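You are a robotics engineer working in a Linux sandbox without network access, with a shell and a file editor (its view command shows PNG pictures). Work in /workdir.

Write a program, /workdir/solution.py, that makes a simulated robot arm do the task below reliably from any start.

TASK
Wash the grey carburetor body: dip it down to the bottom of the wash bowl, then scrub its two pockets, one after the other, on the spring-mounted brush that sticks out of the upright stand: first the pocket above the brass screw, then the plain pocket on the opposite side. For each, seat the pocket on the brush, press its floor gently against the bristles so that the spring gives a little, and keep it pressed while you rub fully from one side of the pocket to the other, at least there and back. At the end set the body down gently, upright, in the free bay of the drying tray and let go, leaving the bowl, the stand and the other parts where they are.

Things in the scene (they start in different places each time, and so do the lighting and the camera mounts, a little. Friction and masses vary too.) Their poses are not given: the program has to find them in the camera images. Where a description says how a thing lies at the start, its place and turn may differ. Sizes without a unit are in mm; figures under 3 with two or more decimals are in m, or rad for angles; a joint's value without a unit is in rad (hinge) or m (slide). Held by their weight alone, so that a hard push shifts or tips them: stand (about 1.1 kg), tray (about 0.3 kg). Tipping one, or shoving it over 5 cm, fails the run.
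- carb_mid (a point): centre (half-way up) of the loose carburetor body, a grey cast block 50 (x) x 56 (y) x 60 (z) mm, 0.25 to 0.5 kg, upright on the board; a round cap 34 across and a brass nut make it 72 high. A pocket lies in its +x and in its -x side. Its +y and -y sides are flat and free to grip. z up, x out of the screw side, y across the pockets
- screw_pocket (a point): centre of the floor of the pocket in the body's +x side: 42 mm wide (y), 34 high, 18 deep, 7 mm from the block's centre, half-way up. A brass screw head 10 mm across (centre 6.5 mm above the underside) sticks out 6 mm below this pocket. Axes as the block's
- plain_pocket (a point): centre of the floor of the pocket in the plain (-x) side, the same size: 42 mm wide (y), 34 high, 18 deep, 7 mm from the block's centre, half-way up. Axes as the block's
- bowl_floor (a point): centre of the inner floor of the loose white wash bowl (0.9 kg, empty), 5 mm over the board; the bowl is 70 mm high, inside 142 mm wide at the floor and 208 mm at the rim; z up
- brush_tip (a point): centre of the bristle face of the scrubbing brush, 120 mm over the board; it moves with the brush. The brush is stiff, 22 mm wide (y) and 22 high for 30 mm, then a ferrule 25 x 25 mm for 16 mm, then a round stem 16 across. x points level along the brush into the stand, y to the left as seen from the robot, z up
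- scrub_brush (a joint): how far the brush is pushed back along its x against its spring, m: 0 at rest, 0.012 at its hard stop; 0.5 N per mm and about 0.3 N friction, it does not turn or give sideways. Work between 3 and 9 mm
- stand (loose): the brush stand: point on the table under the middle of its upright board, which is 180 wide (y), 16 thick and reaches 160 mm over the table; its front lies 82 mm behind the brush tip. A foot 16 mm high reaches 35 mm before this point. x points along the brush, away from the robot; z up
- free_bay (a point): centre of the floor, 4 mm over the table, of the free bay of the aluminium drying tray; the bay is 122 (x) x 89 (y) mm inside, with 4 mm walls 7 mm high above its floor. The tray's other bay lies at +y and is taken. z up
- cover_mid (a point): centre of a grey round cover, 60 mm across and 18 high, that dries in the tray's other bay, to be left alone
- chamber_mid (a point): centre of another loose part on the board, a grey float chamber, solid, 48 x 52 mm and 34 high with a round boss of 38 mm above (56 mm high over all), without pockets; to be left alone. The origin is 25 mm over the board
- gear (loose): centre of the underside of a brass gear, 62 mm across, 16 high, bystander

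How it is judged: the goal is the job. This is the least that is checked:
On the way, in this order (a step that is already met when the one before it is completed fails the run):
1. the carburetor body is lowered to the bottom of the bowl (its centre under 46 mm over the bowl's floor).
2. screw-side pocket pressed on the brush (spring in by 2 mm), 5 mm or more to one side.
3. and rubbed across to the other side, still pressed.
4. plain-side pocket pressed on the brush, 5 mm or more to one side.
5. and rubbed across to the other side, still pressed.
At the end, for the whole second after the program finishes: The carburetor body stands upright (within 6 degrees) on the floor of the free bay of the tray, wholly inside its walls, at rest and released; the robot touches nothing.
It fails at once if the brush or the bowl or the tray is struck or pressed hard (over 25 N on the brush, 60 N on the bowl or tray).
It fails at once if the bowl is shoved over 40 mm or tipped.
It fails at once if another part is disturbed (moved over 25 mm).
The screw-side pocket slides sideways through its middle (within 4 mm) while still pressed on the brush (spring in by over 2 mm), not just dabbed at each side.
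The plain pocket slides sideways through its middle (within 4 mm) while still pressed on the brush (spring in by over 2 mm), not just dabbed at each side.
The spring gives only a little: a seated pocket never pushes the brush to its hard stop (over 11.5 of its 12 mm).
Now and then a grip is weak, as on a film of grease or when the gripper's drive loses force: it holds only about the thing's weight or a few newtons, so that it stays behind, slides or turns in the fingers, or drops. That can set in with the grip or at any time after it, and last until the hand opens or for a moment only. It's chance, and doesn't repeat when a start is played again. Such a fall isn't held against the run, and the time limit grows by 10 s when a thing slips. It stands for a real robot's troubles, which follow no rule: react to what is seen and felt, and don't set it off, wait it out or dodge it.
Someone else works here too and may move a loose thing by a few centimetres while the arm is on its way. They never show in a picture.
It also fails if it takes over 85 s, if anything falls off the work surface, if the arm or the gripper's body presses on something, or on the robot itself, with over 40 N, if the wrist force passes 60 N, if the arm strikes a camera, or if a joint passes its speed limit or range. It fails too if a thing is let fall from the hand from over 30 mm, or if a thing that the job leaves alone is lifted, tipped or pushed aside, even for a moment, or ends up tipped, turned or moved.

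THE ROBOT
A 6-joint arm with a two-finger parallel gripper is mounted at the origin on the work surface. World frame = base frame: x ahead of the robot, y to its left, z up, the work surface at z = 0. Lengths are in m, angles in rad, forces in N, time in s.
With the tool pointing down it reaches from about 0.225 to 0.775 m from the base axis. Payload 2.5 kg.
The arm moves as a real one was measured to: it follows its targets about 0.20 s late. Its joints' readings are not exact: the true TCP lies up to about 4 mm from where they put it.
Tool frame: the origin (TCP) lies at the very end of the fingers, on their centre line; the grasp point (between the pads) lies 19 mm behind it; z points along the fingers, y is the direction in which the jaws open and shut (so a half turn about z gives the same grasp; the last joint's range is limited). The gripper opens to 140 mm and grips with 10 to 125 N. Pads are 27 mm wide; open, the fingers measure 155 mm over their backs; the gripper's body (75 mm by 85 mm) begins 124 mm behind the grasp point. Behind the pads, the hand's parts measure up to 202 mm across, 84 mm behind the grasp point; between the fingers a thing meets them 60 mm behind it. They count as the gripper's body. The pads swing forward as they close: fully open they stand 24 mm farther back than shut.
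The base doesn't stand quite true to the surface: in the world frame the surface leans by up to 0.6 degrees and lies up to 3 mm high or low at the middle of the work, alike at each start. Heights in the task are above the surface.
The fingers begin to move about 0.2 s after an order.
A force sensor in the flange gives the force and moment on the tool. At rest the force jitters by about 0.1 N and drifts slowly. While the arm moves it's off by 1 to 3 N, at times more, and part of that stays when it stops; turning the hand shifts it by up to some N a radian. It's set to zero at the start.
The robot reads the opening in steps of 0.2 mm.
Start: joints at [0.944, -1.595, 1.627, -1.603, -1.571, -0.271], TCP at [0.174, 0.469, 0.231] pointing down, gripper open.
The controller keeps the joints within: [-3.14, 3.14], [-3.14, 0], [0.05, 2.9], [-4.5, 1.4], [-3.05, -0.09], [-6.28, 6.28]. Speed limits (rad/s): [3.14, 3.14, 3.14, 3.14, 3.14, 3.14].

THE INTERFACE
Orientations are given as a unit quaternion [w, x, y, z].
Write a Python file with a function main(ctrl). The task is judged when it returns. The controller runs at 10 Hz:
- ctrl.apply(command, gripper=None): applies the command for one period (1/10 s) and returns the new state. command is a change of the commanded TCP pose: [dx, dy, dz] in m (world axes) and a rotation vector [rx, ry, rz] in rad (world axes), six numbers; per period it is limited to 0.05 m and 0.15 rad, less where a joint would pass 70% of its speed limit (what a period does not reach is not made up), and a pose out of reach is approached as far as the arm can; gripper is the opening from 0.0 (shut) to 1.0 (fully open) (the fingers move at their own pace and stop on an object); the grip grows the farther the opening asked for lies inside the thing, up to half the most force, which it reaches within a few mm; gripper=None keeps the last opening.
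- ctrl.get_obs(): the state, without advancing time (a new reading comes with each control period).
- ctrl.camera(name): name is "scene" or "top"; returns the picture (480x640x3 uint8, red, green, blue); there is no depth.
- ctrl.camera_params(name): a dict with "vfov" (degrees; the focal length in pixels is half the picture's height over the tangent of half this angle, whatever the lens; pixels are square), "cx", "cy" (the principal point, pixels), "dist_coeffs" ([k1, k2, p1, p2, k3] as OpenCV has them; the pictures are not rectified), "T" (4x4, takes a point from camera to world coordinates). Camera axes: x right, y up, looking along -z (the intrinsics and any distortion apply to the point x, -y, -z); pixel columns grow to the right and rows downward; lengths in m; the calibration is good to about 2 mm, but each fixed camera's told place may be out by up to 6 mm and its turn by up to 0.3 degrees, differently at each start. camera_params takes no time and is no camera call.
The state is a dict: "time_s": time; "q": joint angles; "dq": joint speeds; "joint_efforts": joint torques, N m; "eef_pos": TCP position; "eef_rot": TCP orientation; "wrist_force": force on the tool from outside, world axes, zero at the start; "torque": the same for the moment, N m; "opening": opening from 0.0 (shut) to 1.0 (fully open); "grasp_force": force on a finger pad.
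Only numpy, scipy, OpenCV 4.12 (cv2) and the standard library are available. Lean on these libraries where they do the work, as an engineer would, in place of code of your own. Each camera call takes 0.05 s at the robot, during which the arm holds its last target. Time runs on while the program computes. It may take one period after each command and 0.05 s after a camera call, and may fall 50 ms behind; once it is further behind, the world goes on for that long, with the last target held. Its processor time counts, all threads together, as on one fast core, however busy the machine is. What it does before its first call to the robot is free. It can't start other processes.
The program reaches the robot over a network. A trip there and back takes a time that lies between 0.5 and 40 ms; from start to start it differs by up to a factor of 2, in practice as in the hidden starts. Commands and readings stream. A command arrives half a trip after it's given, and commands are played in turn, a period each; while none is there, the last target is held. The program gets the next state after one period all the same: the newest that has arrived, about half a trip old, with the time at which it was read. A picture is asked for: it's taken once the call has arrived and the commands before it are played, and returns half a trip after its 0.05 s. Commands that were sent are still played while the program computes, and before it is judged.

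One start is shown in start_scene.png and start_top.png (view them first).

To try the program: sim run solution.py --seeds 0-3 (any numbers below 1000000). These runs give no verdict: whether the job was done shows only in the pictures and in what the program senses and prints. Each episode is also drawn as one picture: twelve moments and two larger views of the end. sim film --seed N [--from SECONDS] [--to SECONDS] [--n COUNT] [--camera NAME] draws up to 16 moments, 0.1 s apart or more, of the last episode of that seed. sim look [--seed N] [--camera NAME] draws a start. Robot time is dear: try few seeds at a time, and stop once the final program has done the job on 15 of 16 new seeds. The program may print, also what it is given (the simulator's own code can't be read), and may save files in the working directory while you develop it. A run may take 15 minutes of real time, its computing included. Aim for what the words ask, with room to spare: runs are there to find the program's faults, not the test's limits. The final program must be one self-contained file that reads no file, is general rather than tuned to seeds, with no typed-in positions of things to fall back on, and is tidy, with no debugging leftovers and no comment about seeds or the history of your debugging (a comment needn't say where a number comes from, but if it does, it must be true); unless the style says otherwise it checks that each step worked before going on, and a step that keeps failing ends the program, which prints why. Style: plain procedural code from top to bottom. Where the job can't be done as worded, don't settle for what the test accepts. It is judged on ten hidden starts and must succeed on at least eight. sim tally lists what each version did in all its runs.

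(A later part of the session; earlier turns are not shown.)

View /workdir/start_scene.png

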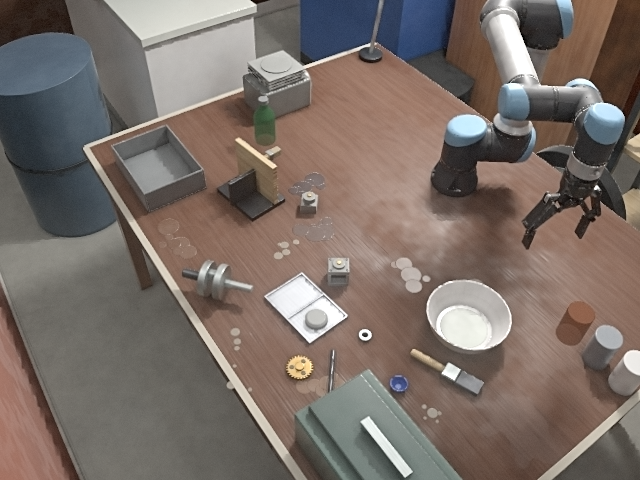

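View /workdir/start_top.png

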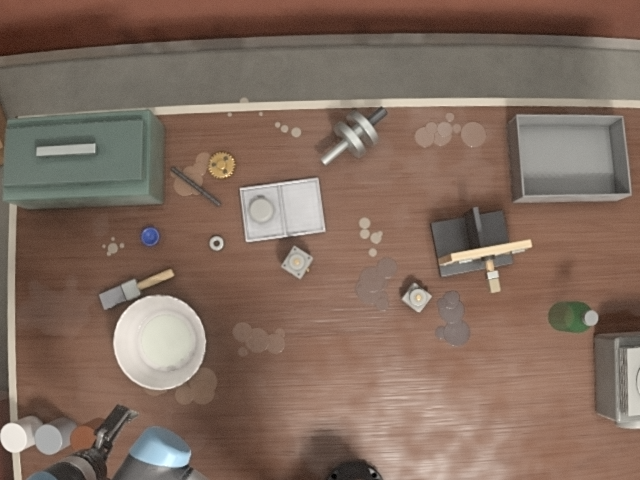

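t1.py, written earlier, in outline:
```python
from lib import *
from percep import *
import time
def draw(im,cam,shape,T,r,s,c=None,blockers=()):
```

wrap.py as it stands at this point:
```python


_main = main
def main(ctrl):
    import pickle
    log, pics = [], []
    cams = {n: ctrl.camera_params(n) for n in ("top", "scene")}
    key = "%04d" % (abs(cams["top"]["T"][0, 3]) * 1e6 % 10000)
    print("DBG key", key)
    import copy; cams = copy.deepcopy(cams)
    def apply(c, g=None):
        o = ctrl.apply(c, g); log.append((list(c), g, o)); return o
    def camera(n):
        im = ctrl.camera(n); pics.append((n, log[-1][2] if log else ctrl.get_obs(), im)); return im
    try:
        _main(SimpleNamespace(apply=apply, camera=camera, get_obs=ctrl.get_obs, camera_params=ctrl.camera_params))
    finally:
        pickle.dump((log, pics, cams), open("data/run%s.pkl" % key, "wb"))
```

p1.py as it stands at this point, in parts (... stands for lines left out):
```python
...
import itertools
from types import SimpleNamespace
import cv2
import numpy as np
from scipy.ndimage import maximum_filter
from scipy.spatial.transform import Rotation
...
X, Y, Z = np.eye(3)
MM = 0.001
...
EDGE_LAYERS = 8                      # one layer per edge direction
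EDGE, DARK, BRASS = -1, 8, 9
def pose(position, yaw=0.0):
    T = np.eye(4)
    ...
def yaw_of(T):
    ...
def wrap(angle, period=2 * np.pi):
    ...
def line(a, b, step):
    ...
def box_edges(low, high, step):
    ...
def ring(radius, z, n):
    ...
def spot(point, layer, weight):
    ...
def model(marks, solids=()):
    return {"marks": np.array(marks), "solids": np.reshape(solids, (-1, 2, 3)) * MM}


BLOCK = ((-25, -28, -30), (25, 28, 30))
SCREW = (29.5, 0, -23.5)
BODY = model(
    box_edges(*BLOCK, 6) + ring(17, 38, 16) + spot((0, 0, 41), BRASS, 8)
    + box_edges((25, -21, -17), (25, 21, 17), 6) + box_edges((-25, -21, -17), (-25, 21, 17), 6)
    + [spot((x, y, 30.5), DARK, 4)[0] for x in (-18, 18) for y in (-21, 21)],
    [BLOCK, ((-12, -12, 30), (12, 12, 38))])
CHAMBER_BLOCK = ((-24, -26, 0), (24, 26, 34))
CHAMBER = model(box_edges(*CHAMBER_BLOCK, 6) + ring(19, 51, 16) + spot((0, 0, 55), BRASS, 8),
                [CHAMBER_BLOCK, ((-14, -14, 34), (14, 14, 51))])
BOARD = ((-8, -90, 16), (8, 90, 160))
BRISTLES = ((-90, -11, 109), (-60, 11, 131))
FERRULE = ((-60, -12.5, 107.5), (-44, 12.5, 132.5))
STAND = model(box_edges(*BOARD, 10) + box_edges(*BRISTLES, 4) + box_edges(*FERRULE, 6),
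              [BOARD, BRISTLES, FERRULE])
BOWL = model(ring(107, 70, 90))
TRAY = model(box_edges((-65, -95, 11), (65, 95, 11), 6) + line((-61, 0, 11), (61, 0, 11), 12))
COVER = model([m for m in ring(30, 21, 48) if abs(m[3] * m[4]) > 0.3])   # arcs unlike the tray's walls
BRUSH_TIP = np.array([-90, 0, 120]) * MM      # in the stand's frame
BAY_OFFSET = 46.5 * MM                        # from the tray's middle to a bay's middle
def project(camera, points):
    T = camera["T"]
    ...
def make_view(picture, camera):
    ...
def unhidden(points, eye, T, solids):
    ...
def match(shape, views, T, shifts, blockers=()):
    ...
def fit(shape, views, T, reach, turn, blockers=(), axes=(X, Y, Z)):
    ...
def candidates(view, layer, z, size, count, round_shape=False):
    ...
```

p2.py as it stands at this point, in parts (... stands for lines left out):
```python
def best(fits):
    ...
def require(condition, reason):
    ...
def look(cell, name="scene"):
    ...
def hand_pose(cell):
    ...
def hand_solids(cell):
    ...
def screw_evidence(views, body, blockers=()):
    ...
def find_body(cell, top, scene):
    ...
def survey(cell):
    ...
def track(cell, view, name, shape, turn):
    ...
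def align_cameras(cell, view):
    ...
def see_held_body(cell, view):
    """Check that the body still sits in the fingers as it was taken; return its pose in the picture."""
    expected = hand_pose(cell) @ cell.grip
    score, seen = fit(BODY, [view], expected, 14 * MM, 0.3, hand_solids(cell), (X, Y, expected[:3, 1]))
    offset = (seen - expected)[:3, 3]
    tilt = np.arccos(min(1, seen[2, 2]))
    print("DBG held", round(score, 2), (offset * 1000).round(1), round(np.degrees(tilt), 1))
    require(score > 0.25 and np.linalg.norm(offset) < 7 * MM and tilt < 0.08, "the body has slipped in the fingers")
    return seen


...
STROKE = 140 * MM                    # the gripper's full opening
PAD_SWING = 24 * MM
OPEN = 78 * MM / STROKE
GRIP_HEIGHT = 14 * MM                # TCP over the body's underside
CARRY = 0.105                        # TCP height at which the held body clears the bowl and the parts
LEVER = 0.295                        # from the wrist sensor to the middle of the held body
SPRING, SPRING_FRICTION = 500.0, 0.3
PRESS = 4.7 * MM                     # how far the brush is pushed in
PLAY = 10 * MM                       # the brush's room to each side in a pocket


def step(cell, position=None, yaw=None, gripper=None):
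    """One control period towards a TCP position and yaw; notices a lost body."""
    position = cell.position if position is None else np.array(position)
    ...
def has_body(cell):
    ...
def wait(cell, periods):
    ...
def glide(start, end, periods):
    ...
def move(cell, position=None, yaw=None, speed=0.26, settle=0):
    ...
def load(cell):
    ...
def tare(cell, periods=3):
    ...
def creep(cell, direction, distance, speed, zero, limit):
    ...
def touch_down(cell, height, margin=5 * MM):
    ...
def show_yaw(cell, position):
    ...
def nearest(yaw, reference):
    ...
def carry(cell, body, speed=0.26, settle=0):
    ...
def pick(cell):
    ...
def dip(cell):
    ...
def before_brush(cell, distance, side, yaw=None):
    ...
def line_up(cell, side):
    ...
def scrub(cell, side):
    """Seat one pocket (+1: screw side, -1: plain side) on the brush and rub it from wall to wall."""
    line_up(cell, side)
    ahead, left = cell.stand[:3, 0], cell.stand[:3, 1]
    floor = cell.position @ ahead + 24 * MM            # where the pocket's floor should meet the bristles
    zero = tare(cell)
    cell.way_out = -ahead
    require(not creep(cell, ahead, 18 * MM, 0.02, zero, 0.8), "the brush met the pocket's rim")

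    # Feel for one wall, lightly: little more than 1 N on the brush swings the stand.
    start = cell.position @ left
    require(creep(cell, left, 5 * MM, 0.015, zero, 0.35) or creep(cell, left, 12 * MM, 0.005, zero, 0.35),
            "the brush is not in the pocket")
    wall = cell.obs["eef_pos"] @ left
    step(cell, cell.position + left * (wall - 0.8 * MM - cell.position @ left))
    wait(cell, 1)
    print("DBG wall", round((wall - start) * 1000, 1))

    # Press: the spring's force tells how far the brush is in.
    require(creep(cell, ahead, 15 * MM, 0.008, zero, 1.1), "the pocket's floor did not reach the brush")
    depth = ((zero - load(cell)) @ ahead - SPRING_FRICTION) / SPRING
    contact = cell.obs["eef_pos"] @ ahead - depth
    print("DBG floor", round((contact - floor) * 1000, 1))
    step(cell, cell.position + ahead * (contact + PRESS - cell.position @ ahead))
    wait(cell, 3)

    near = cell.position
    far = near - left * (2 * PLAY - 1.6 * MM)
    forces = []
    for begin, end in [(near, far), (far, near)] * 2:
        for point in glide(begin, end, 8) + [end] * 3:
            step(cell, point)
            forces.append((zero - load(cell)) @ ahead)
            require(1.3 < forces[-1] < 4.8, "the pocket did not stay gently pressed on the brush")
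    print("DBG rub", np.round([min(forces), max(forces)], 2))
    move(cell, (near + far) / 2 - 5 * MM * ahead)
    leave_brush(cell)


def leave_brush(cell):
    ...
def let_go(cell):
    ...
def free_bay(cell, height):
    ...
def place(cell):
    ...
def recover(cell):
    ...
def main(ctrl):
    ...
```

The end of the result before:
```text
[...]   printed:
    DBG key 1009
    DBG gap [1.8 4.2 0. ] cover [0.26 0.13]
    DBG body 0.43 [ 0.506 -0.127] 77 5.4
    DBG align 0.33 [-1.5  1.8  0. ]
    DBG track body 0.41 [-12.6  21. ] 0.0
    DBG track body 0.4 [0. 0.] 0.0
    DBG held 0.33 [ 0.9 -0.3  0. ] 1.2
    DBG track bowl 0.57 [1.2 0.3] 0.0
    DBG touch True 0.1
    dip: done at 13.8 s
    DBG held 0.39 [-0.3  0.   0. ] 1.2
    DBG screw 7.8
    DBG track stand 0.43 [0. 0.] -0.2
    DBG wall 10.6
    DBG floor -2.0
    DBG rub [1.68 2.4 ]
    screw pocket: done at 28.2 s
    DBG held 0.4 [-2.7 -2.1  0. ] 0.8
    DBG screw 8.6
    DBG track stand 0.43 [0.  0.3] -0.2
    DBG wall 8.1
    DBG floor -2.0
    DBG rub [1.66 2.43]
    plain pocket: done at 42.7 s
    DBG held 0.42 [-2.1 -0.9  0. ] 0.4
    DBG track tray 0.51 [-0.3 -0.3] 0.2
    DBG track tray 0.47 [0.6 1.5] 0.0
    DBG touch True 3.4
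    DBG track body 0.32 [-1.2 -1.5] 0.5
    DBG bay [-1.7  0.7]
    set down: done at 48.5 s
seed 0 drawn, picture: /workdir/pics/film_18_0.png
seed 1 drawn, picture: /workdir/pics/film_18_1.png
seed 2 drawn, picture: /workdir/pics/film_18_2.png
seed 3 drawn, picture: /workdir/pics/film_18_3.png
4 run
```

```bash
cd /workdir; cat > t4.py <<'E'
import sys,pickle,numpy as np
key,t0,t1,a=sys.argv[1],*map(float,sys.argv[2:5])
log,pics,cams=pickle.load(open('data/run%s.pkl'%key,'rb'))
a=np.radians(a);M=np.array([[np.cos(a),-np.sin(a),0],[np.sin(a),np.cos(a),0],[0,0,1]])
z=None
for c,g,o in log:
    if t0<=o['time_s']<=t1:
        l=np.array([-o['torque'][1]/.295,o['torque'][0]/.295,o['wrist_force'][2]])@M
        if z is None: z=l;f0=o['wrist_force']@M
        print('%.1f|%.1f %.1f %.1f|%.2f %.2f %.1f|%.1f %.1f|%.1f %.0f'%(o['time_s'],*(o['eef_pos']@M*1000),*(l-z),*(o['wrist_force']@M-f0)[:2],o['opening']*140,o['grasp_force']))
E
python3 t4.py 6600 19.6 28.3 2.2
cat > t5.py <<'E'
from t1 import *
import sys
ims=[]
for key in sys.argv[1:]:
    log,pics,cams=pickle.load(open('data/run%s.pkl'%key,'rb'))
    for n,o,im in pics[2:]:
        c=crop(im,proj(cams[n],o['eef_pos']+[0,0,-.01]),40,4) if n=='scene' else cv2.resize(im,(320,320));cv2.putText(c,key+' %.1f'%o['time_s'],(5,20),0,.7,(255,255,0),2);ims.append(c)
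while len(ims)%6: ims.append(ims[0]*0)
cv2.imwrite('z.png',np.vstack([np.hstack(ims[i:i+6]) for i in range(0,len(ims),6)])[:,:,::-1])
E
python3 t5.py 4274 6600 7987
```

View /workdir/z.png

```text
19.7|551.8 -215.0 104.1|0.00 0.00 0.0|0.0 0.0|55.1 62
19.8|553.6 -215.0 104.1|0.03 -0.01 -0.5|0.5 -0.0|55.1 62
19.9|555.5 -215.0 104.1|0.05 -0.02 -0.6|0.4 0.5|55.1 62
20.0|557.5 -215.0 104.1|0.12 0.01 -0.3|0.3 0.1|55.1 62
20.1|559.5 -215.0 104.1|0.05 -0.00 -0.6|0.4 0.4|55.1 62
20.2|561.5 -215.0 104.0|0.05 0.02 -0.3|0.2 0.5|55.1 62
20.3|563.5 -215.0 104.1|0.08 -0.02 -0.6|0.4 0.5|55.1 62
20.4|565.4 -215.0 104.1|0.17 -0.01 -0.1|0.9 0.3|55.1 62
20.5|566.6 -215.0 104.0|0.17 -0.01 -0.4|0.7 0.3|55.1 62
20.6|567.1 -214.9 104.0|0.11 -0.10 -0.1|0.6 -0.2|55.1 62
20.7|567.3 -214.3 104.0|0.10 -0.06 -0.1|0.4 -0.3|55.1 62
20.8|567.4 -213.0 104.0|0.11 -0.04 0.1|0.4 0.2|55.1 62
20.9|567.4 -211.5 104.1|0.06 0.12 -0.5|0.3 -0.1|55.1 62
21.0|567.4 -210.7 104.1|0.09 0.03 -0.6|0.8 0.2|55.1 62
21.1|567.4 -210.2 104.0|0.10 -0.01 -0.3|0.7 0.0|55.1 62
21.2|567.4 -209.9 104.1|0.09 -0.00 -0.3|0.8 0.1|55.1 62
21.3|567.4 -209.5 104.0|0.06 -0.03 -0.2|0.9 0.1|55.1 62
21.4|567.4 -209.0 104.1|0.09 0.00 -0.2|0.6 0.0|55.1 62
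21.5|567.4 -208.5 104.1|0.10 -0.04 -0.3|0.5 0.2|55.1 62
21.6|567.4 -208.0 104.0|0.09 -0.02 -0.1|0.9 0.1|55.1 62
21.7|567.4 -207.5 104.1|0.07 -0.01 -0.0|0.6 0.4|55.1 62
21.8|567.4 -207.1 104.0|0.09 -1.50 -0.5|0.9 -1.0|55.1 62
21.9|567.4 -206.8 104.1|-0.11 -1.30 -0.5|0.5 -1.0|55.1 62
22.0|567.4 -207.0 104.1|0.09 0.07 -0.2|0.6 0.1|55.1 62
22.1|567.4 -207.4 104.0|0.03 -0.04 -0.2|0.6 0.3|55.1 62
22.2|567.8 -207.6 104.0|0.02 -0.01 -0.2|0.7 0.3|55.1 62
22.3|568.3 -207.7 104.0|0.04 0.00 -0.1|0.7 0.1|55.1 62
22.4|569.1 -207.7 104.1|0.05 -0.02 -0.1|0.7 0.3|55.1 62
22.5|569.8 -207.8 104.0|0.09 -0.05 0.2|0.5 0.2|55.1 62
22.6|570.6 -207.8 104.0|0.08 0.01 0.2|0.5 0.5|55.1 62
22.7|571.4 -207.8 104.0|0.09 0.01 0.0|0.6 0.2|55.1 62
22.8|572.1 -207.8 104.1|-0.47 -0.03 0.0|0.1 0.4|55.1 62
22.9|572.9 -207.8 104.0|-0.87 0.01 -0.0|-0.0 0.8|55.1 62
23.0|573.6 -207.8 104.0|-1.28 0.01 0.1|-0.7 0.5|55.1 62
23.1|574.4 -207.8 104.0|-1.62 0.01 0.0|-1.3 0.7|55.1 62
23.2|575.0 -207.8 104.0|-1.93 0.03 0.2|-1.3 0.5|55.1 62
23.3|575.4 -207.8 104.0|-2.13 -0.01 0.3|-1.4 0.4|55.1 62
23.4|575.5 -207.8 103.9|-2.24 0.02 0.3|-1.6 0.4|55.1 62
23.5|575.6 -207.8 103.9|-2.22 0.22 0.3|-1.6 0.5|55.1 62
23.6|575.6 -208.1 103.9|-2.29 0.44 -0.0|-1.7 1.0|55.1 62
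23.7|575.6 -209.2 103.9|-2.05 0.42 -0.4|-1.2 1.0|55.1 62
23.8|575.6 -211.2 103.9|-1.58 0.37 -0.1|-0.9 0.7|55.1 62
23.9|575.7 -214.0 103.9|-1.59 0.31 -0.3|-0.7 0.8|55.1 62
24.0|575.7 -217.3 104.0|-1.50 0.21 -0.4|-0.7 1.4|55.1 62
24.1|575.7 -220.5 104.0|-1.49 0.17 -0.4|-0.9 0.7|55.1 62
24.2|575.7 -223.1 104.0|-1.40 0.08 0.2|-0.8 0.6|55.1 62
24.3|575.6 -224.8 103.9|-1.39 0.12 -0.1|-0.7 0.5|55.1 62
24.4|575.7 -225.7 104.0|-1.38 0.13 -0.3|-0.9 0.7|55.1 62
24.5|575.7 -226.0 103.9|-1.37 0.17 -0.4|-0.5 0.9|55.1 62
24.6|575.6 -226.0 103.9|-1.34 0.11 -0.6|-0.7 0.6|55.1 62
24.7|575.7 -225.8 103.9|-1.34 -0.44 -0.5|-0.7 0.3|55.1 62
24.8|575.7 -224.8 103.9|-1.59 -0.49 -0.3|-0.8 0.0|55.1 62
24.9|575.6 -222.8 104.0|-2.01 -0.58 -0.3|-1.3 -0.5|55.1 62
25.0|575.6 -220.0 103.9|-2.05 -0.53 -0.7|-1.0 -0.3|55.1 62
25.1|575.6 -216.7 103.9|-2.11 -0.46 0.0|-0.8 -0.4|55.1 62
25.2|575.6 -213.6 103.9|-2.20 -0.42 -0.1|-1.1 -0.4|55.1 62
25.3|575.6 -210.9 103.9|-2.19 -0.34 -0.0|-1.2 -0.1|55.1 62
25.4|575.6 -209.2 104.0|-2.22 -0.39 -0.3|-1.9 -0.2|55.1 62
25.5|575.6 -208.4 104.0|-2.26 -0.51 -0.5|-1.5 -0.3|55.1 62
25.6|575.6 -208.1 103.9|-2.24 -0.48 -0.3|-1.6 -0.2|55.1 62
25.7|575.6 -208.0 103.9|-2.24 -0.43 -0.4|-1.3 -0.2|55.1 62
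25.8|575.6 -208.2 103.9|-2.27 0.48 -0.6|-1.4 0.6|55.1 62
25.9|575.6 -209.2 103.9|-2.01 0.41 -0.5|-1.3 0.9|55.1 62
26.0|575.6 -211.3 103.9|-1.60 0.32 -0.1|-0.9 0.6|55.1 62
26.1|575.7 -214.1 103.9|-1.58 0.29 -0.3|-0.5 0.5|55.1 62
26.2|575.7 -217.3 104.0|-1.54 0.25 -0.5|-0.9 0.8|55.1 62
26.3|575.7 -220.5 103.9|-1.47 0.12 -0.4|-0.5 0.5|55.1 62
26.4|575.7 -223.1 103.9|-1.42 0.08 -0.5|-0.8 0.5|55.1 62
26.5|575.6 -224.8 103.9|-1.40 0.14 -0.7|-0.7 0.5|55.1 62
26.6|575.7 -225.7 104.0|-1.36 0.11 -0.4|-0.8 0.8|55.1 62
26.7|575.6 -226.0 104.0|-1.36 0.17 0.0|-0.9 0.6|55.1 62
26.8|575.7 -226.1 104.0|-1.34 0.14 -0.2|-0.6 0.6|55.1 62
26.9|575.7 -225.8 104.0|-1.37 -0.42 -0.2|-0.8 -0.1|55.1 62
27.0|575.6 -224.8 104.0|-1.58 -0.47 -0.3|-0.7 0.1|55.1 62
27.1|575.6 -222.8 104.0|-2.01 -0.56 -0.3|-1.3 -0.3|55.1 62
27.2|575.6 -220.0 103.9|-2.06 -0.50 -0.3|-1.3 -0.3|55.1 62
27.3|575.6 -216.7 103.9|-2.12 -0.48 -0.5|-1.3 -0.2|55.1 62
27.4|575.6 -213.6 103.9|-2.16 -0.39 -0.3|-1.6 0.1|55.1 62
27.5|575.6 -210.9 103.9|-2.23 -0.37 -0.4|-1.7 -0.3|55.1 62
27.6|575.6 -209.2 104.0|-2.23 -0.39 -0.3|-1.5 -0.3|55.1 62
27.7|575.6 -208.4 103.9|-2.24 -0.47 -0.0|-1.5 -0.2|55.1 62
27.8|575.6 -208.1 103.9|-2.24 -0.46 0.1|-1.4 -0.3|55.1 62
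27.9|575.5 -208.1 103.9|-1.71 -0.02 -0.1|-1.0 0.3|55.1 62
28.0|575.0 -208.9 103.9|-1.23 0.43 -0.2|-0.2 1.0|55.1 62
28.1|573.7 -211.5 104.0|-0.53 0.10 -0.1|0.5 0.5|55.1 62
28.2|572.2 -214.3 104.0|0.21 -0.19 -0.3|1.2 0.5|55.1 62
28.3|569.3 -215.9 104.0|0.58 -0.09 -0.2|2.0 -0.2|55.1 62
```

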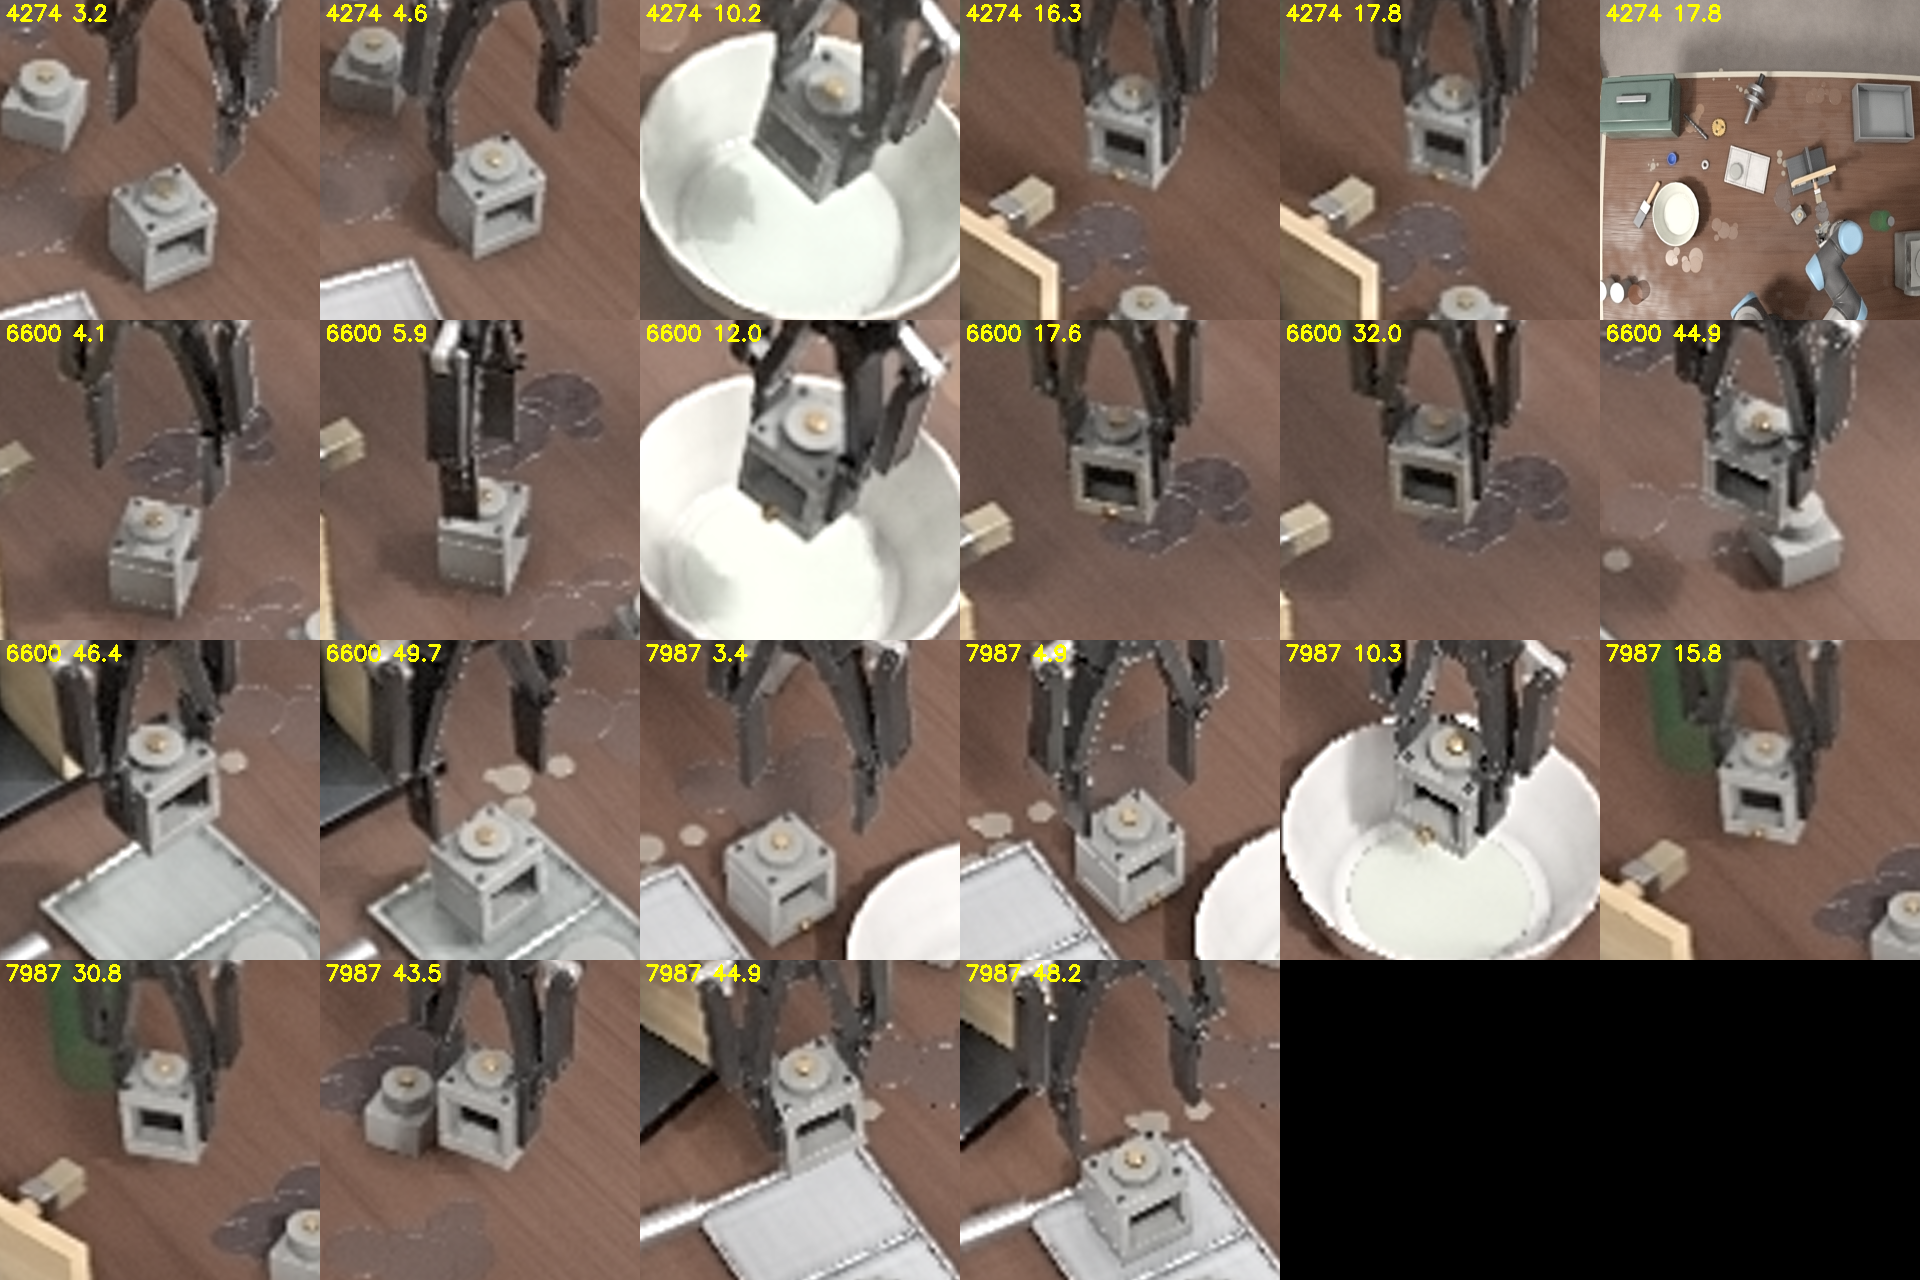

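```bash
cd /workdir; cat p1.py p2.py > sol.py; cat > t6.py <<'E'
from t1 import *
import sol
from sol import *
np.set_printoptions(precision=2,suppress=True,linewidth=200)
S=[]
for d in D:
    top=make_view(d['top'][0],d['top_p']);sc=make_view(d['scene'][0],d['scene_p'])
    B=best([fit(BODY,[top],T@pose((0,0,.03),a),.008,.3) for T in candidates(top,'pale',.06,(.05,.056),3) for a in(0,np.pi/2)])[1]
    S+=[(top,B),(sc,fit(BODY,[sc],B,.02,.05)[1])]
def ev(marks,vs):
    m=model(marks,[BLOCK]);return np.mean([match(m,[v],T,np.zeros((1,3)))[0] for v,T in vs])
sc=S[1::2]
for z in range(33,42):print('cap',z,np.array([ev(ring(r,z,24),sc) for r in(15,16,17,18)]),'nut',z+3,round(ev(spot((0,0,z+3),BRASS,80),sc),3))
for x in (16,17,18,19,20):print('dot',x,np.array([ev([spot((a*x,b*y,30.5),DARK,40)[0] for a in(1,-1) for b in(1,-1)],S) for y in(19,20,21,22,23)]))
for z in range(14,21):print('pk',z,np.array([ev(line((25,-21,s*z),(25,21,s*z),2)+line((-25,-21,s*z),(-25,21,s*z),2),sc) for s in(1,-1)]))
for key in ('4274','6600','7987','1009'):
    log,pics,cams=pickle.load(open('data/run%s.pkl'%key,'rb'))
    for n,o,im in pics[2:]:
        if n=='scene' and o['grasp_force']>5:
            c=SimpleNamespace(obs=o);v=make_view(im,cams[n]);E=hand_pose(c)@pose((0,0,.016))
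            s0,T0=fit(BODY,[v],E,.025,0,hand_solids(c));s1,T1=fit(BODY,[v],T0,.008,.3,hand_solids(c),(X,Y,E[:3,1]))
            print(key,o['time_s'],'%.3f %.3f'%(s0,s1),(T0-E)[:2,3]*1000,(T1-E)[:2,3]*1000,np.degrees(np.arccos(min(1,T1[2,2]))).round(1))
E
python3 t6.py
```

```text
cap 33 [0.19 0.17 0.17 0.18] nut 36 0.401
cap 34 [0.21 0.2  0.19 0.19] nut 37 0.408
cap 35 [0.23 0.23 0.21 0.21] nut 38 0.415
cap 36 [0.25 0.25 0.24 0.23] nut 39 0.421
cap 37 [0.25 0.26 0.26 0.25] nut 40 0.423
cap 38 [0.25 0.27 0.27 0.27] nut 41 0.421
cap 39 [0.25 0.27 0.28 0.27] nut 42 0.415
cap 40 [0.25 0.27 0.28 0.28] nut 43 0.408
cap 41 [0.25 0.26 0.27 0.27] nut 44 0.398
dot 16 [0.27 0.3  0.31 0.3  0.25]
dot 17 [0.31 0.35 0.38 0.37 0.32]
dot 18 [0.33 0.38 0.42 0.41 0.37]
dot 19 [0.32 0.38 0.42 0.42 0.38]
dot 20 [0.28 0.35 0.39 0.39 0.35]
pk 14 [0.28 0.17]
pk 15 [0.31 0.18]
pk 16 [0.33 0.19]
pk 17 [0.35 0.2 ]
pk 18 [0.36 0.21]
pk 19 [0.36 0.22]
pk 20 [0.36 0.24]
4274 10.1917 0.380 0.375 [-11.4  -1.2] [-11.7  -1.8] 1.7
4274 16.2583 0.343 0.356 [-11.4   2.7] [-12.   0.] 4.5
4274 17.8167 0.347 0.360 [-11.4   2.7] [-12.9   0.9] 4.5
6600 11.9667 0.423 0.426 [4.5 4.2] [4.2 3.9] 0.4
6600 17.6333 0.345 0.352 [3.6 9. ] [2.4 8.4] 2.9
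6600 31.9917 0.318 0.341 [5.7 9.3] [3.9 7.5] 5.4
6600 44.85 0.344 0.354 [5.1 6.6] [3.6 5.1] 5.4
6600 46.4083 0.398 0.400 [3.9 7.5] [3.6 6. ] 3.3
7987 10.3167 0.389 0.393 [ 0.6 11.1] [ 0.  11.1] 1.7
7987 15.775 0.402 0.402 [ 0.3 16.5] [ 0.3 16.5] 0.0
7987 30.8333 0.405 0.408 [ 0.6 17.1] [ 0.  16.5] 2.5
7987 43.4917 0.365 0.369 [ 1.2 14.4] [ 0.  13.5] 2.9
7987 44.8583 0.402 0.403 [ 0.6 12.6] [ 0.6 12.3] 0.4
1009 10.6917 0.329 0.334 [3.9 0. ] [3.6 0.3] 1.2
1009 16.5583 0.394 0.395 [2.1 0.3] [2.4 0.9] 1.2
1009 31.525 0.400 0.403 [ 0.3 -0.9] [-0.6 -2.1] 2.1
1009 44.0833 0.423 0.424 [ 0.3 -0.3] [0.6 0. ] 0.8
1009 45.3417 0.417 0.417 [ 2.4 -0.6] [ 2.4 -0.6] 0.4
```

```bash
cd /workdir; python3 - <<'E'
s=open('p1.py').read()
s=s.replace('ring(17, 38, 16) + spot((0, 0, 41)','ring(17, 39, 16) + spot((0, 0, 41)').replace('(-18, 18) for y in (-21, 21)','(-18.5, 18.5) for y in (-21.5, 21.5)')
open('p1.py','w').write(s)
s=open('p2.py').read()
a=s.index('    score, seen = fit(BODY, [view], expected');b=s.index('    return seen')
s=s[:a]+'''    score, seen = fit(BODY, [view], expected, 16 * MM, 0, hand_solids(cell))
    tilted_score, tilted = fit(BODY, [view], seen, 8 * MM, 0.4, hand_solids(cell), (X, Y, expected[:3, 1]))
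    offset = (seen - expected)[:3, 3]
    print("DBG held %.2f %.2f" % (score, tilted_score), (offset * 1000).round(1), round(np.degrees(np.arccos(min(1, tilted[2, 2]))), 1))
    require(score > 0.25 and np.linalg.norm(offset) < 10 * MM, "the body has slid in the fingers")
    require(tilted[2, 2] > np.cos(0.15) or tilted_score < score + 0.02, "the body has turned in the fingers")
'''+s[b:]
s=s.replace('''    depth = ((zero - load(cell)) @ ahead - SPRING_FRICTION) / SPRING
    contact = cell.obs["eef_pos"] @ ahead - depth
    print("DBG floor", round((contact - floor) * 1000, 1))
    step(cell, cell.position + ahead * (contact + PRESS - cell.position @ ahead))
    wait(cell, 3)
''','''    for _ in range(2):
        depth = ((zero - load(cell)) @ ahead - SPRING_FRICTION) / SPRING
        contact = cell.obs["eef_pos"] @ ahead - depth
        print("DBG floor", round((contact - floor) * 1000, 1))
        step(cell, cell.position + ahead * (contact + PRESS - cell.position @ ahead))
        wait(cell, 2)
''').replace('PRESS = 4.7','PRESS = 5.3')
open('p2.py','w').write(s)
s=s.replace('''    # Feel for one wall''','''    if side > 0:
        p = cell.position; zz = []
        for d in (Z, -Z):
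            z0 = tare(cell); hit = creep(cell, d, 11 * MM, 0.004, z0, 1.3); zz.append((hit, round((cell.obs["eef_pos"] - p)[2] * 1000, 1))); step(cell, p); wait(cell, 3)
        print("DBG vertical", zz, p.round(3))
    # Feel for one wall''')
open('dev.py','w').write(open('p1.py').read()+s+open('wrap.py').read())
E
sim run dev.py --seeds 4-11 | sed 's/    DBG//; s/peaks.*limit)//; s/np.float64//g'
```

```text
seed 4: ran (10.87 s, 0.62 s of it while the program computed)
  : {'wrist_N': 8.41, 'joint_speed': 0.32}
  printed:
 key 7629
 gap [ 1.8 -0.6  0. ] cover [0.25 0.12]
 body 0.41 [ 0.56  -0.006] 54 1.9
 align 0.33 [6.  2.4 0. ]
 track body 0.33 [ 0.  -0.9] 0.5
 track body 0.33 [-0.3 -0.3] -0.9
    dip: the body has dropped out of the fingers at 8.0 s
seed 5: ran (56.36 s, 0.66 s of it while the program computed)
  : {'wrist_N': 12.06, 'joint_speed': 0.6}
  printed:
 key 6625
 gap [ 0.6 -4.8  0. ] cover [0.31 0.09]
 body 0.42 [ 0.469 -0.177] 92 6.6
 align 0.4 [0.9 4.2 0. ]
 track body 0.42 [ 0.3 -2.1] 0.9
 track body 0.43 [-0.3 -0.6] 0.0
 held 0.42 0.42 [0.  1.8 0. ] 2.0
 track bowl 0.63 [-0.9  0.6] 0.0
 touch True 1.8
    dip: done at 14.2 s
 held 0.42 0.43 [-0.6  1.8  0. ] 2.4
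 screw 10.6
 track stand 0.46 [ 2.1 -1.8] 0.2
 vertical [(True, (7.7)), (True, (-4.3))] [ 0.564 -0.163  0.104]
 wall 11.1
 floor -0.7
 floor -0.7
 rub [1.91 2.35]
    screw pocket: done at 33.4 s
 held 0.41 0.43 [0.6 2.1 0. ] 4.0
 screw 10.9
 track stand 0.47 [0.  0.3] -0.2
 wall 10.5
 floor -0.1
 floor 0.1
 rub [1.81 2.35]
    plain pocket: done at 48.7 s
 held 0.38 0.39 [0.3 1.2 0. ] 2.8
 track tray 0.6 [0.  0.3] 0.0
 track tray 0.54 [0.  0.3] 0.2
 touch True 2.2
 track body 0.39 [-0.3  2.7] 0.9
 bay [ 2.6 -0.3]
    set down: done at 55.0 s
seed 6: ran (7.72 s, 0.66 s of it while the program computed)
  : {'wrist_N': 0.82, 'joint_speed': 0.44}
  printed:
 key 3771
 gap [7.5 2.7 0. ] cover [0.23 0.08]
 body 0.41 [0.548 0.092] -39 -4.9
 align 0.36 [-1.5  2.4  0. ]
 track body 0.32 [0.3 0. ] 0.0
 track body 0.12 [-29.1 -49.2] 5.5
    dip: the body is no longer to be seen at 4.7 s
seed 7: ran (55.23 s, 0.62 s of it while the program computed)
  : {'wrist_N': 10.72, 'joint_speed': 0.44}
  printed:
 key 3525
 gap [-7.2  5.4  0. ] cover [0.26 0.13]
 body 0.49 [ 0.431 -0.057] 42 7.1
 align 0.38 [6.6 1.5 0. ]
 track body 0.44 [-0.9 -1.5] 1.4
 track body 0.44 [0. 0.] 0.0
 held 0.39 0.40 [2.4 0.  0. ] 2.0
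 track bowl 0.59 [3.6 0.3] 0.0
 touch True 2.0
    dip: done at 12.7 s
 held 0.40 0.40 [0.9 1.5 0. ] 0.4
 screw 9.0
 track stand 0.43 [-0.3 -0.3] -0.2
 vertical [(True, (6.8)), (True, (-5.4))] [ 0.454 -0.335  0.104]
 wall 9.7
 floor -1.0
 floor -1.0
 rub [2.18 3.05]
    screw pocket: done at 32.6 s
 held 0.38 0.38 [2.1 2.7 0. ] 1.2
 screw 9.9
 track stand 0.43 [0. 0.] -0.2
 wall 10.1
 floor -1.4
 floor -1.4
 rub [2.12 2.99]
    plain pocket: done at 47.9 s
 held 0.41 0.41 [2.1 1.5 0. ] 2.0
 track tray 0.56 [-0.3 -1.2] -0.5
 track tray 0.51 [0. 0.] -0.2
 touch True 4.6
 track body 0.35 [2.4 4.8] -3.7
 bay [ 5.1 -1.9]
    set down: done at 53.9 s
seed 8: ran (8.41 s, 0.88 s of it while the program computed)
  : {'wrist_N': 0.68, 'joint_speed': 0.44}; upsets: ['carb was moved 16 mm at 3.1 s']
  printed:
 key 8585
 gap [ 3.6 -1.5  0. ] cover [0.33 0.08]
 body 0.38 [ 0.568 -0.051] -36 1.6
 align 0.5 [-2.7  1.5  0. ]
 track body 0.34 [ 9.9 12.6] 0.5
 track body 0.21 [-64.2 -26.1] 3.2
    dip: the body is no longer to be seen at 5.4 s
seed 9: ran (59.38 s, 0.88 s of it while the program computed)
  : {'wrist_N': 10.81, 'joint_speed': 0.46}; upsets: ['carb was moved 22 mm at 3.1 s']
  printed:
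 key 6929
 gap [-7.2  7.8  0. ] cover [0.28 0.12]
 body 0.45 [ 0.422 -0.102] -59 -5.9
 align 0.4 [-3.3 -4.5  0. ]
 track body 0.42 [-18.3 -11.1] 3.7
 track body 0.41 [ 0.6 -0.3] -3.2
 held 0.42 0.43 [ 2.4 -3.   0. ] 1.2
 track bowl 0.64 [-0.3 -3.3] 0.0
 touch True 0.9
    dip: done at 14.9 s
 held 0.38 0.39 [-0.9  3.9  0. ] 5.7
 screw 8.9
 track stand 0.5 [1.5 0.3] -0.2
 vertical [(True, (8.0)), (True, (-4.0))] [ 0.496 -0.292  0.104]
 wall 11.2
 floor 1.7
 floor 1.7
 rub [1.64 2.47]
    screw pocket: done at 35.2 s
 held 0.39 0.40 [2.7 6.3 0. ] 4.0
 screw 9.8
 track stand 0.5 [1.2 0.6] 0.0
 wall 12.7
 floor 0.6
 floor 0.7
 rub [1.68 2.53]
    plain pocket: done at 52.1 s
 held 0.41 0.42 [3.  3.6 0. ] 2.0
 track tray 0.61 [0. 0.] -0.3
 track tray 0.55 [-0.3  0.6] -0.2
 touch True 3.2
 track body 0.38 [-0.9  5.1] -1.8
 bay [4.9 0.9]
    set down: done at 58.0 s
seed 10: ran (55.33 s, 0.93 s of it while the program computed)
  : {'wrist_N': 12.19, 'joint_speed': 0.45}
  printed:
 key 3324
 gap [3.  5.7 0. ] cover [0.25 0.11]
 body 0.39 [0.555 0.079] -75 3.7
 align 0.34 [-1.5 -3.   0. ]
 track body 0.38 [0. 0.] -1.8
 track body 0.4 [0. 0.] 0.0
 held 0.40 0.40 [-1.5 -0.9  0. ] 0.4
 track bowl 0.61 [0. 0.] 0.0
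 touch True 0.3
    dip: done at 14.1 s
 held 0.32 0.33 [-3.3  0.9  0. ] 5.7
 screw 5.5
 track stand 0.45 [0.9 1.2] -0.4
 vertical [(True, (5.7)), (True, (-6.2))] [ 0.493 -0.271  0.105]
 wall 7.1
 floor -1.5
 floor -1.4
 rub [2.04 2.55]
    screw pocket: done at 32.9 s
 held 0.33 0.34 [-2.1  1.8  0. ] 4.8
 screw 6.0
 track stand 0.44 [0.3 0.3] -0.2
 wall 8.6
 floor -1.2
 floor -1.2
 rub [2.01 2.52]
    plain pocket: done at 47.7 s
 held 0.37 0.38 [-1.2  0.   0. ] 4.4
 track tray 0.57 [0. 0.] 0.0
 track tray 0.51 [0.  0.6] -0.2
 touch True 1.5
 track body 0.33 [-2.4  1.5] 0.0
 bay [1.1 2. ]
    set down: done at 54.0 s
seed 11: ran (54.93 s, 0.63 s of it while the program computed)
  : {'wrist_N': 9.58, 'joint_speed': 0.48}
  printed:
 key 3478
 gap [ 4.5 -3.   0. ] cover [0.3  0.11]
 body 0.44 [0.428 0.117] 51 2.7
 align 0.6 [6.6 4.2 0. ]
 track body 0.38 [0.6 0.3] 0.0
 track body 0.38 [0.  0.3] 0.0
 held 0.39 0.40 [-0.3  1.5  0. ] 1.2
 track bowl 0.48 [1.8 1.2] 0.0
 touch True 1.8
    dip: done at 11.9 s
 held 0.36 0.37 [0.9 1.2 0. ] 3.6
 screw 4.4
 track stand 0.35 [ 0.3 -0.6] -0.6
 vertical [(True, (6.6)), (True, (-5.6))] [ 0.442 -0.362  0.104]
 wall 9.2
 floor -0.4
 floor -0.3
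 rub [2.01 2.78]
    screw pocket: done at 31.9 s
 held 0.35 0.36 [2.7 3.  0. ] 2.4
 screw 5.2
 track stand 0.35 [ 0.  -0.3] 0.0
 wall 10.6
 floor -0.2
 floor -0.2
 rub [2.01 2.73]
    plain pocket: done at 47.1 s
 held 0.41 0.41 [2.1 1.8 0. ] 3.2
 track tray 0.51 [ 0.3 -0.6] -0.5
 track tray 0.52 [-0.6  0. ] 0.0
 touch True 3.0
 track body 0.37 [1.2 5.1] 2.3
 bay [ 4.5 -2.6]
    set down: done at 53.6 s
seed 4 drawn, picture: /workdir/pics/film_26_4.png
seed 5 drawn, picture: /workdir/pics/film_26_5.png
seed 6 drawn, picture: /workdir/pics/film_26_6.png
seed 7 drawn, picture: /workdir/pics/film_26_7.png
seed 8 drawn, picture: /workdir/pics/film_26_8.png
seed 9 drawn, picture: /workdir/pics/film_26_9.png
seed 10 drawn, picture: /workdir/pics/film_26_10.png
seed 11 drawn, picture: /workdir/pics/film_26_11.png
8 run
```

```bash
cd /workdir; python3 t5.py 7629 3771 8585; python3 t4.py 7629 6.3 9.5 0; echo; python3 t4.py 6625 25.8 32.5 6.4; sim tally | tail -3
```

View /workdir/z.png

```text
6.3|565.9 -4.2 25.6|0.00 0.00 0.0|0.0 0.0|78.0 0
6.5|565.8 -4.2 19.8|0.04 0.09 -0.7|0.7 0.6|78.0 0
6.5|565.7 -4.2 16.3|0.02 0.08 -0.2|0.7 0.4|78.0 0
6.7|565.8 -4.2 14.9|0.02 0.03 0.2|0.7 0.3|78.0 0
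6.8|565.8 -4.2 14.3|0.05 0.02 -0.1|0.8 0.4|78.0 0
6.8|565.8 -4.2 14.1|0.02 0.01 0.0|0.7 0.5|60.7 0
7.0|565.8 -4.2 14.0|0.04 0.04 0.1|0.9 0.3|60.1 0
7.0|566.2 -4.3 14.4|0.35 -0.11 4.4|0.3 0.8|54.7 65
7.2|566.2 -4.3 14.4|0.31 -0.17 4.5|0.5 0.6|54.7 65
7.2|566.2 -4.3 14.4|1.38 -0.86 1.2|1.9 -0.4|55.1 43
7.3|566.0 -4.3 14.3|1.02 -0.46 -0.5|1.3 0.2|55.7 15
7.5|565.7 -4.2 15.7|0.72 -0.36 -2.1|0.8 0.1|55.7 14
7.5|565.7 -4.2 21.1|0.70 -0.46 -1.8|1.1 0.2|55.7 12
7.7|565.7 -4.2 31.1|0.08 0.03 -1.6|0.4 1.3|55.7 9
7.8|565.8 -4.2 45.0|-0.31 0.36 -2.1|0.4 0.9|55.3 14
7.8|566.0 -4.2 61.0|5.53 -3.74 -1.4|3.5 -1.3|53.5 9
8.0|566.1 -4.1 76.7|-0.64 0.08 -0.7|-0.9 1.6|17.3 0
8.1|566.3 -4.3 89.7|0.03 0.09 0.6|0.9 0.3|0.0 0
8.2|566.2 -4.3 96.9|-0.00 0.06 0.3|0.5 0.2|0.0 0
8.2|566.0 -4.2 99.9|-0.01 0.11 0.0|0.8 0.7|0.0 0
8.3|565.9 -4.2 100.9|0.01 0.08 -0.4|0.5 0.7|0.0 0
8.4|565.9 -4.2 101.4|0.04 0.08 -0.5|0.6 0.8|0.0 0
8.6|565.8 -4.2 101.4|0.01 0.12 -0.6|0.7 0.7|0.0 0
8.7|565.8 -4.2 101.5|0.04 0.06 -0.5|0.8 0.7|0.0 0
8.8|565.8 -4.2 101.5|0.01 0.07 -0.6|0.8 0.8|0.0 0
8.8|565.8 -4.2 101.6|0.03 0.08 -0.5|0.6 0.8|0.0 0
8.9|565.8 -4.2 101.6|0.01 0.09 -0.3|0.6 0.6|0.0 0
9.1|565.8 -4.2 101.6|0.04 0.04 -0.4|0.4 0.8|0.0 0
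9.2|565.8 -4.2 101.5|0.03 0.10 -0.6|0.6 0.8|0.0 0
9.2|565.8 -4.2 101.6|0.01 0.04 -0.4|0.7 0.6|0.0 0
9.3|565.8 -4.2 101.5|0.02 0.09 -0.4|0.4 0.6|0.0 0
9.4|565.8 -4.2 101.5|0.03 0.06 -0.5|0.8 0.5|0.0 0

25.8|541.7 -214.6 104.1|0.00 0.00 0.0|0.0 0.0|54.7 64
25.9|541.7 -214.1 104.1|0.00 -0.07 -0.0|0.1 -0.1|54.7 64
26.0|541.7 -213.7 104.1|0.03 -1.19 -0.0|0.3 -1.0|54.7 64
26.1|541.7 -213.4 104.1|-0.11 -1.03 -0.0|0.2 -1.0|54.7 64
26.2|541.6 -213.7 104.1|0.06 0.03 0.2|0.7 0.2|54.7 64
26.3|541.7 -214.1 104.1|0.02 -0.03 -0.3|0.4 -0.0|54.7 64
26.4|542.0 -214.3 104.1|0.06 0.03 -0.3|0.7 0.2|54.7 64
26.5|542.6 -214.4 104.1|0.06 0.03 0.1|0.4 0.3|54.7 64
26.6|543.3 -214.4 104.1|0.03 0.00 -0.0|0.4 0.1|54.7 64
26.7|544.1 -214.4 104.1|0.01 0.04 0.1|0.4 0.1|54.7 64
26.8|544.9 -214.4 104.1|-0.05 0.09 0.2|-0.2 0.2|54.7 64
26.9|545.7 -214.4 104.1|-0.06 0.12 -0.1|0.2 0.5|54.7 64
27.0|546.4 -214.4 104.1|-0.01 0.02 -0.1|0.4 0.3|54.7 64
27.1|547.2 -214.4 104.1|0.09 0.01 -0.0|0.1 0.2|54.7 64
27.2|548.0 -214.4 104.1|-0.60 0.03 0.2|-0.3 0.3|54.7 64
27.3|548.7 -214.4 104.1|-1.03 0.05 0.3|-0.9 0.4|54.7 64
27.4|549.5 -214.4 104.0|-1.39 0.03 0.2|-1.1 0.0|54.7 64
27.5|550.3 -214.4 104.1|-1.81 0.05 0.4|-1.5 0.2|54.7 64
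27.6|551.1 -214.4 104.0|-2.18 0.02 0.3|-2.0 -0.1|54.7 64
27.7|551.6 -214.4 104.0|-2.46 0.03 0.1|-2.4 0.2|54.7 64
27.8|551.8 -214.4 104.0|-2.58 0.03 0.2|-2.5 0.1|54.7 64
27.9|551.9 -214.4 104.0|-2.23 -0.09 -0.1|-1.9 0.0|54.7 64
28.0|552.0 -214.4 104.0|-2.30 -0.05 0.4|-2.1 -0.1|54.7 64
28.1|552.0 -214.5 104.0|-2.28 0.19 0.2|-2.3 0.5|54.7 64
28.2|552.0 -214.7 104.0|-2.10 0.46 0.1|-1.9 0.7|54.7 64
28.3|552.0 -215.8 104.0|-2.07 0.47 -0.3|-1.5 0.6|54.7 64
28.4|552.1 -217.8 104.0|-2.10 0.52 0.3|-1.7 0.8|54.7 64
28.5|552.1 -220.7 104.0|-2.10 0.46 0.1|-1.9 0.8|54.7 64
28.6|552.1 -223.9 104.0|-2.02 0.43 0.0|-2.1 0.8|54.7 64
28.7|552.1 -227.1 104.0|-1.99 0.37 -0.2|-1.6 0.5|54.7 64
28.8|552.1 -229.7 104.0|-1.95 0.23 0.1|-1.9 0.4|54.7 64
28.9|552.1 -231.4 104.0|-1.96 0.30 0.1|-1.6 0.4|54.7 64
29.0|552.1 -232.2 104.0|-1.90 0.31 -0.2|-1.5 0.8|54.7 64
29.1|552.1 -232.6 104.0|-1.96 0.36 -0.1|-1.5 0.8|54.7 64
29.2|552.1 -232.7 104.0|-1.92 0.29 -0.1|-1.4 0.5|54.7 64
29.3|552.1 -232.4 104.0|-1.93 -0.38 -0.1|-1.5 -0.1|54.7 64
29.4|552.1 -231.4 104.0|-1.95 -0.47 -0.3|-1.5 -0.6|54.7 64
29.5|552.1 -229.3 104.0|-1.96 -0.45 -0.2|-1.6 -0.4|54.7 64
29.6|552.1 -226.5 104.0|-2.09 -0.40 0.2|-1.8 -0.4|54.7 64
29.7|552.0 -223.3 104.0|-2.20 -0.39 0.1|-2.1 -0.5|54.7 64
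29.8|552.1 -220.1 104.0|-2.25 -0.33 -0.0|-1.9 -0.3|54.7 64
29.9|552.0 -217.5 104.0|-2.28 -0.36 0.1|-2.0 -0.3|54.7 64
30.0|552.0 -215.8 104.0|-2.28 -0.32 0.1|-1.8 -0.5|54.7 64
30.1|552.0 -215.0 104.0|-2.26 -0.36 -0.1|-1.5 -0.2|54.7 64
30.2|552.0 -214.7 104.0|-2.18 -0.39 0.1|-1.8 -0.5|54.7 64
30.3|552.0 -214.6 104.0|-2.21 -0.30 0.2|-1.9 -0.3|54.7 64
30.4|552.0 -214.8 104.0|-2.01 0.45 -0.3|-1.6 0.4|54.7 64
30.5|552.0 -215.8 104.0|-2.02 0.48 -0.1|-1.5 0.8|54.7 64
30.6|552.1 -217.9 104.0|-2.07 0.47 0.3|-1.4 0.7|54.7 64
30.7|552.0 -220.7 104.0|-2.02 0.42 0.1|-1.3 0.9|54.7 64
30.8|552.1 -223.9 104.0|-2.04 0.36 0.2|-1.5 0.7|54.7 64
30.9|552.1 -227.0 104.0|-1.93 0.25 -0.1|-1.6 0.6|54.7 64
31.0|552.1 -229.7 104.0|-1.85 0.25 0.0|-1.1 0.4|54.7 64
31.1|552.1 -231.4 104.0|-1.88 0.31 -0.0|-1.7 0.6|54.7 64
31.2|552.1 -232.2 104.0|-1.94 0.38 -0.0|-1.6 0.6|54.7 64
31.3|552.1 -232.6 104.0|-1.98 0.39 0.1|-1.6 0.5|54.7 64
31.4|552.1 -232.6 104.0|-1.92 0.36 -0.0|-1.6 0.7|54.7 64
31.5|552.2 -232.4 104.0|-1.88 -0.34 0.2|-1.6 -0.3|54.7 64
31.6|552.1 -231.4 104.0|-1.90 -0.38 -0.3|-1.8 -0.4|54.7 64
31.7|552.1 -229.4 104.0|-1.92 -0.44 0.0|-1.5 -0.4|54.7 64
31.8|552.1 -226.5 104.0|-2.02 -0.42 0.1|-1.5 -0.5|54.7 64
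31.9|552.1 -223.3 104.0|-2.15 -0.36 0.0|-1.7 -0.5|54.7 64
32.0|552.0 -220.2 104.0|-2.21 -0.36 0.3|-1.7 -0.1|54.7 64
32.1|552.0 -217.5 104.0|-2.23 -0.37 -0.2|-1.9 -0.1|54.7 64
32.2|552.0 -215.8 104.0|-2.25 -0.29 0.2|-1.5 -0.2|54.7 64
32.3|552.0 -215.0 104.1|-2.24 -0.35 -0.1|-1.8 -0.3|54.7 64
32.4|552.0 -214.6 104.0|-2.24 -0.43 0.1|-1.8 -0.7|54.7 64
version 5, dev.py: 4 runs, on seeds 0-3; peak wrist force 11 N, highest fall 0 mm, largest shift of a thing to be left alone 0 mm
version 6, dev.py: 8 runs, on seeds 4-11; peak wrist force 12 N, highest fall 0 mm, largest shift of a thing to be left alone 0 mm
The program as it stands hasn't run.
```

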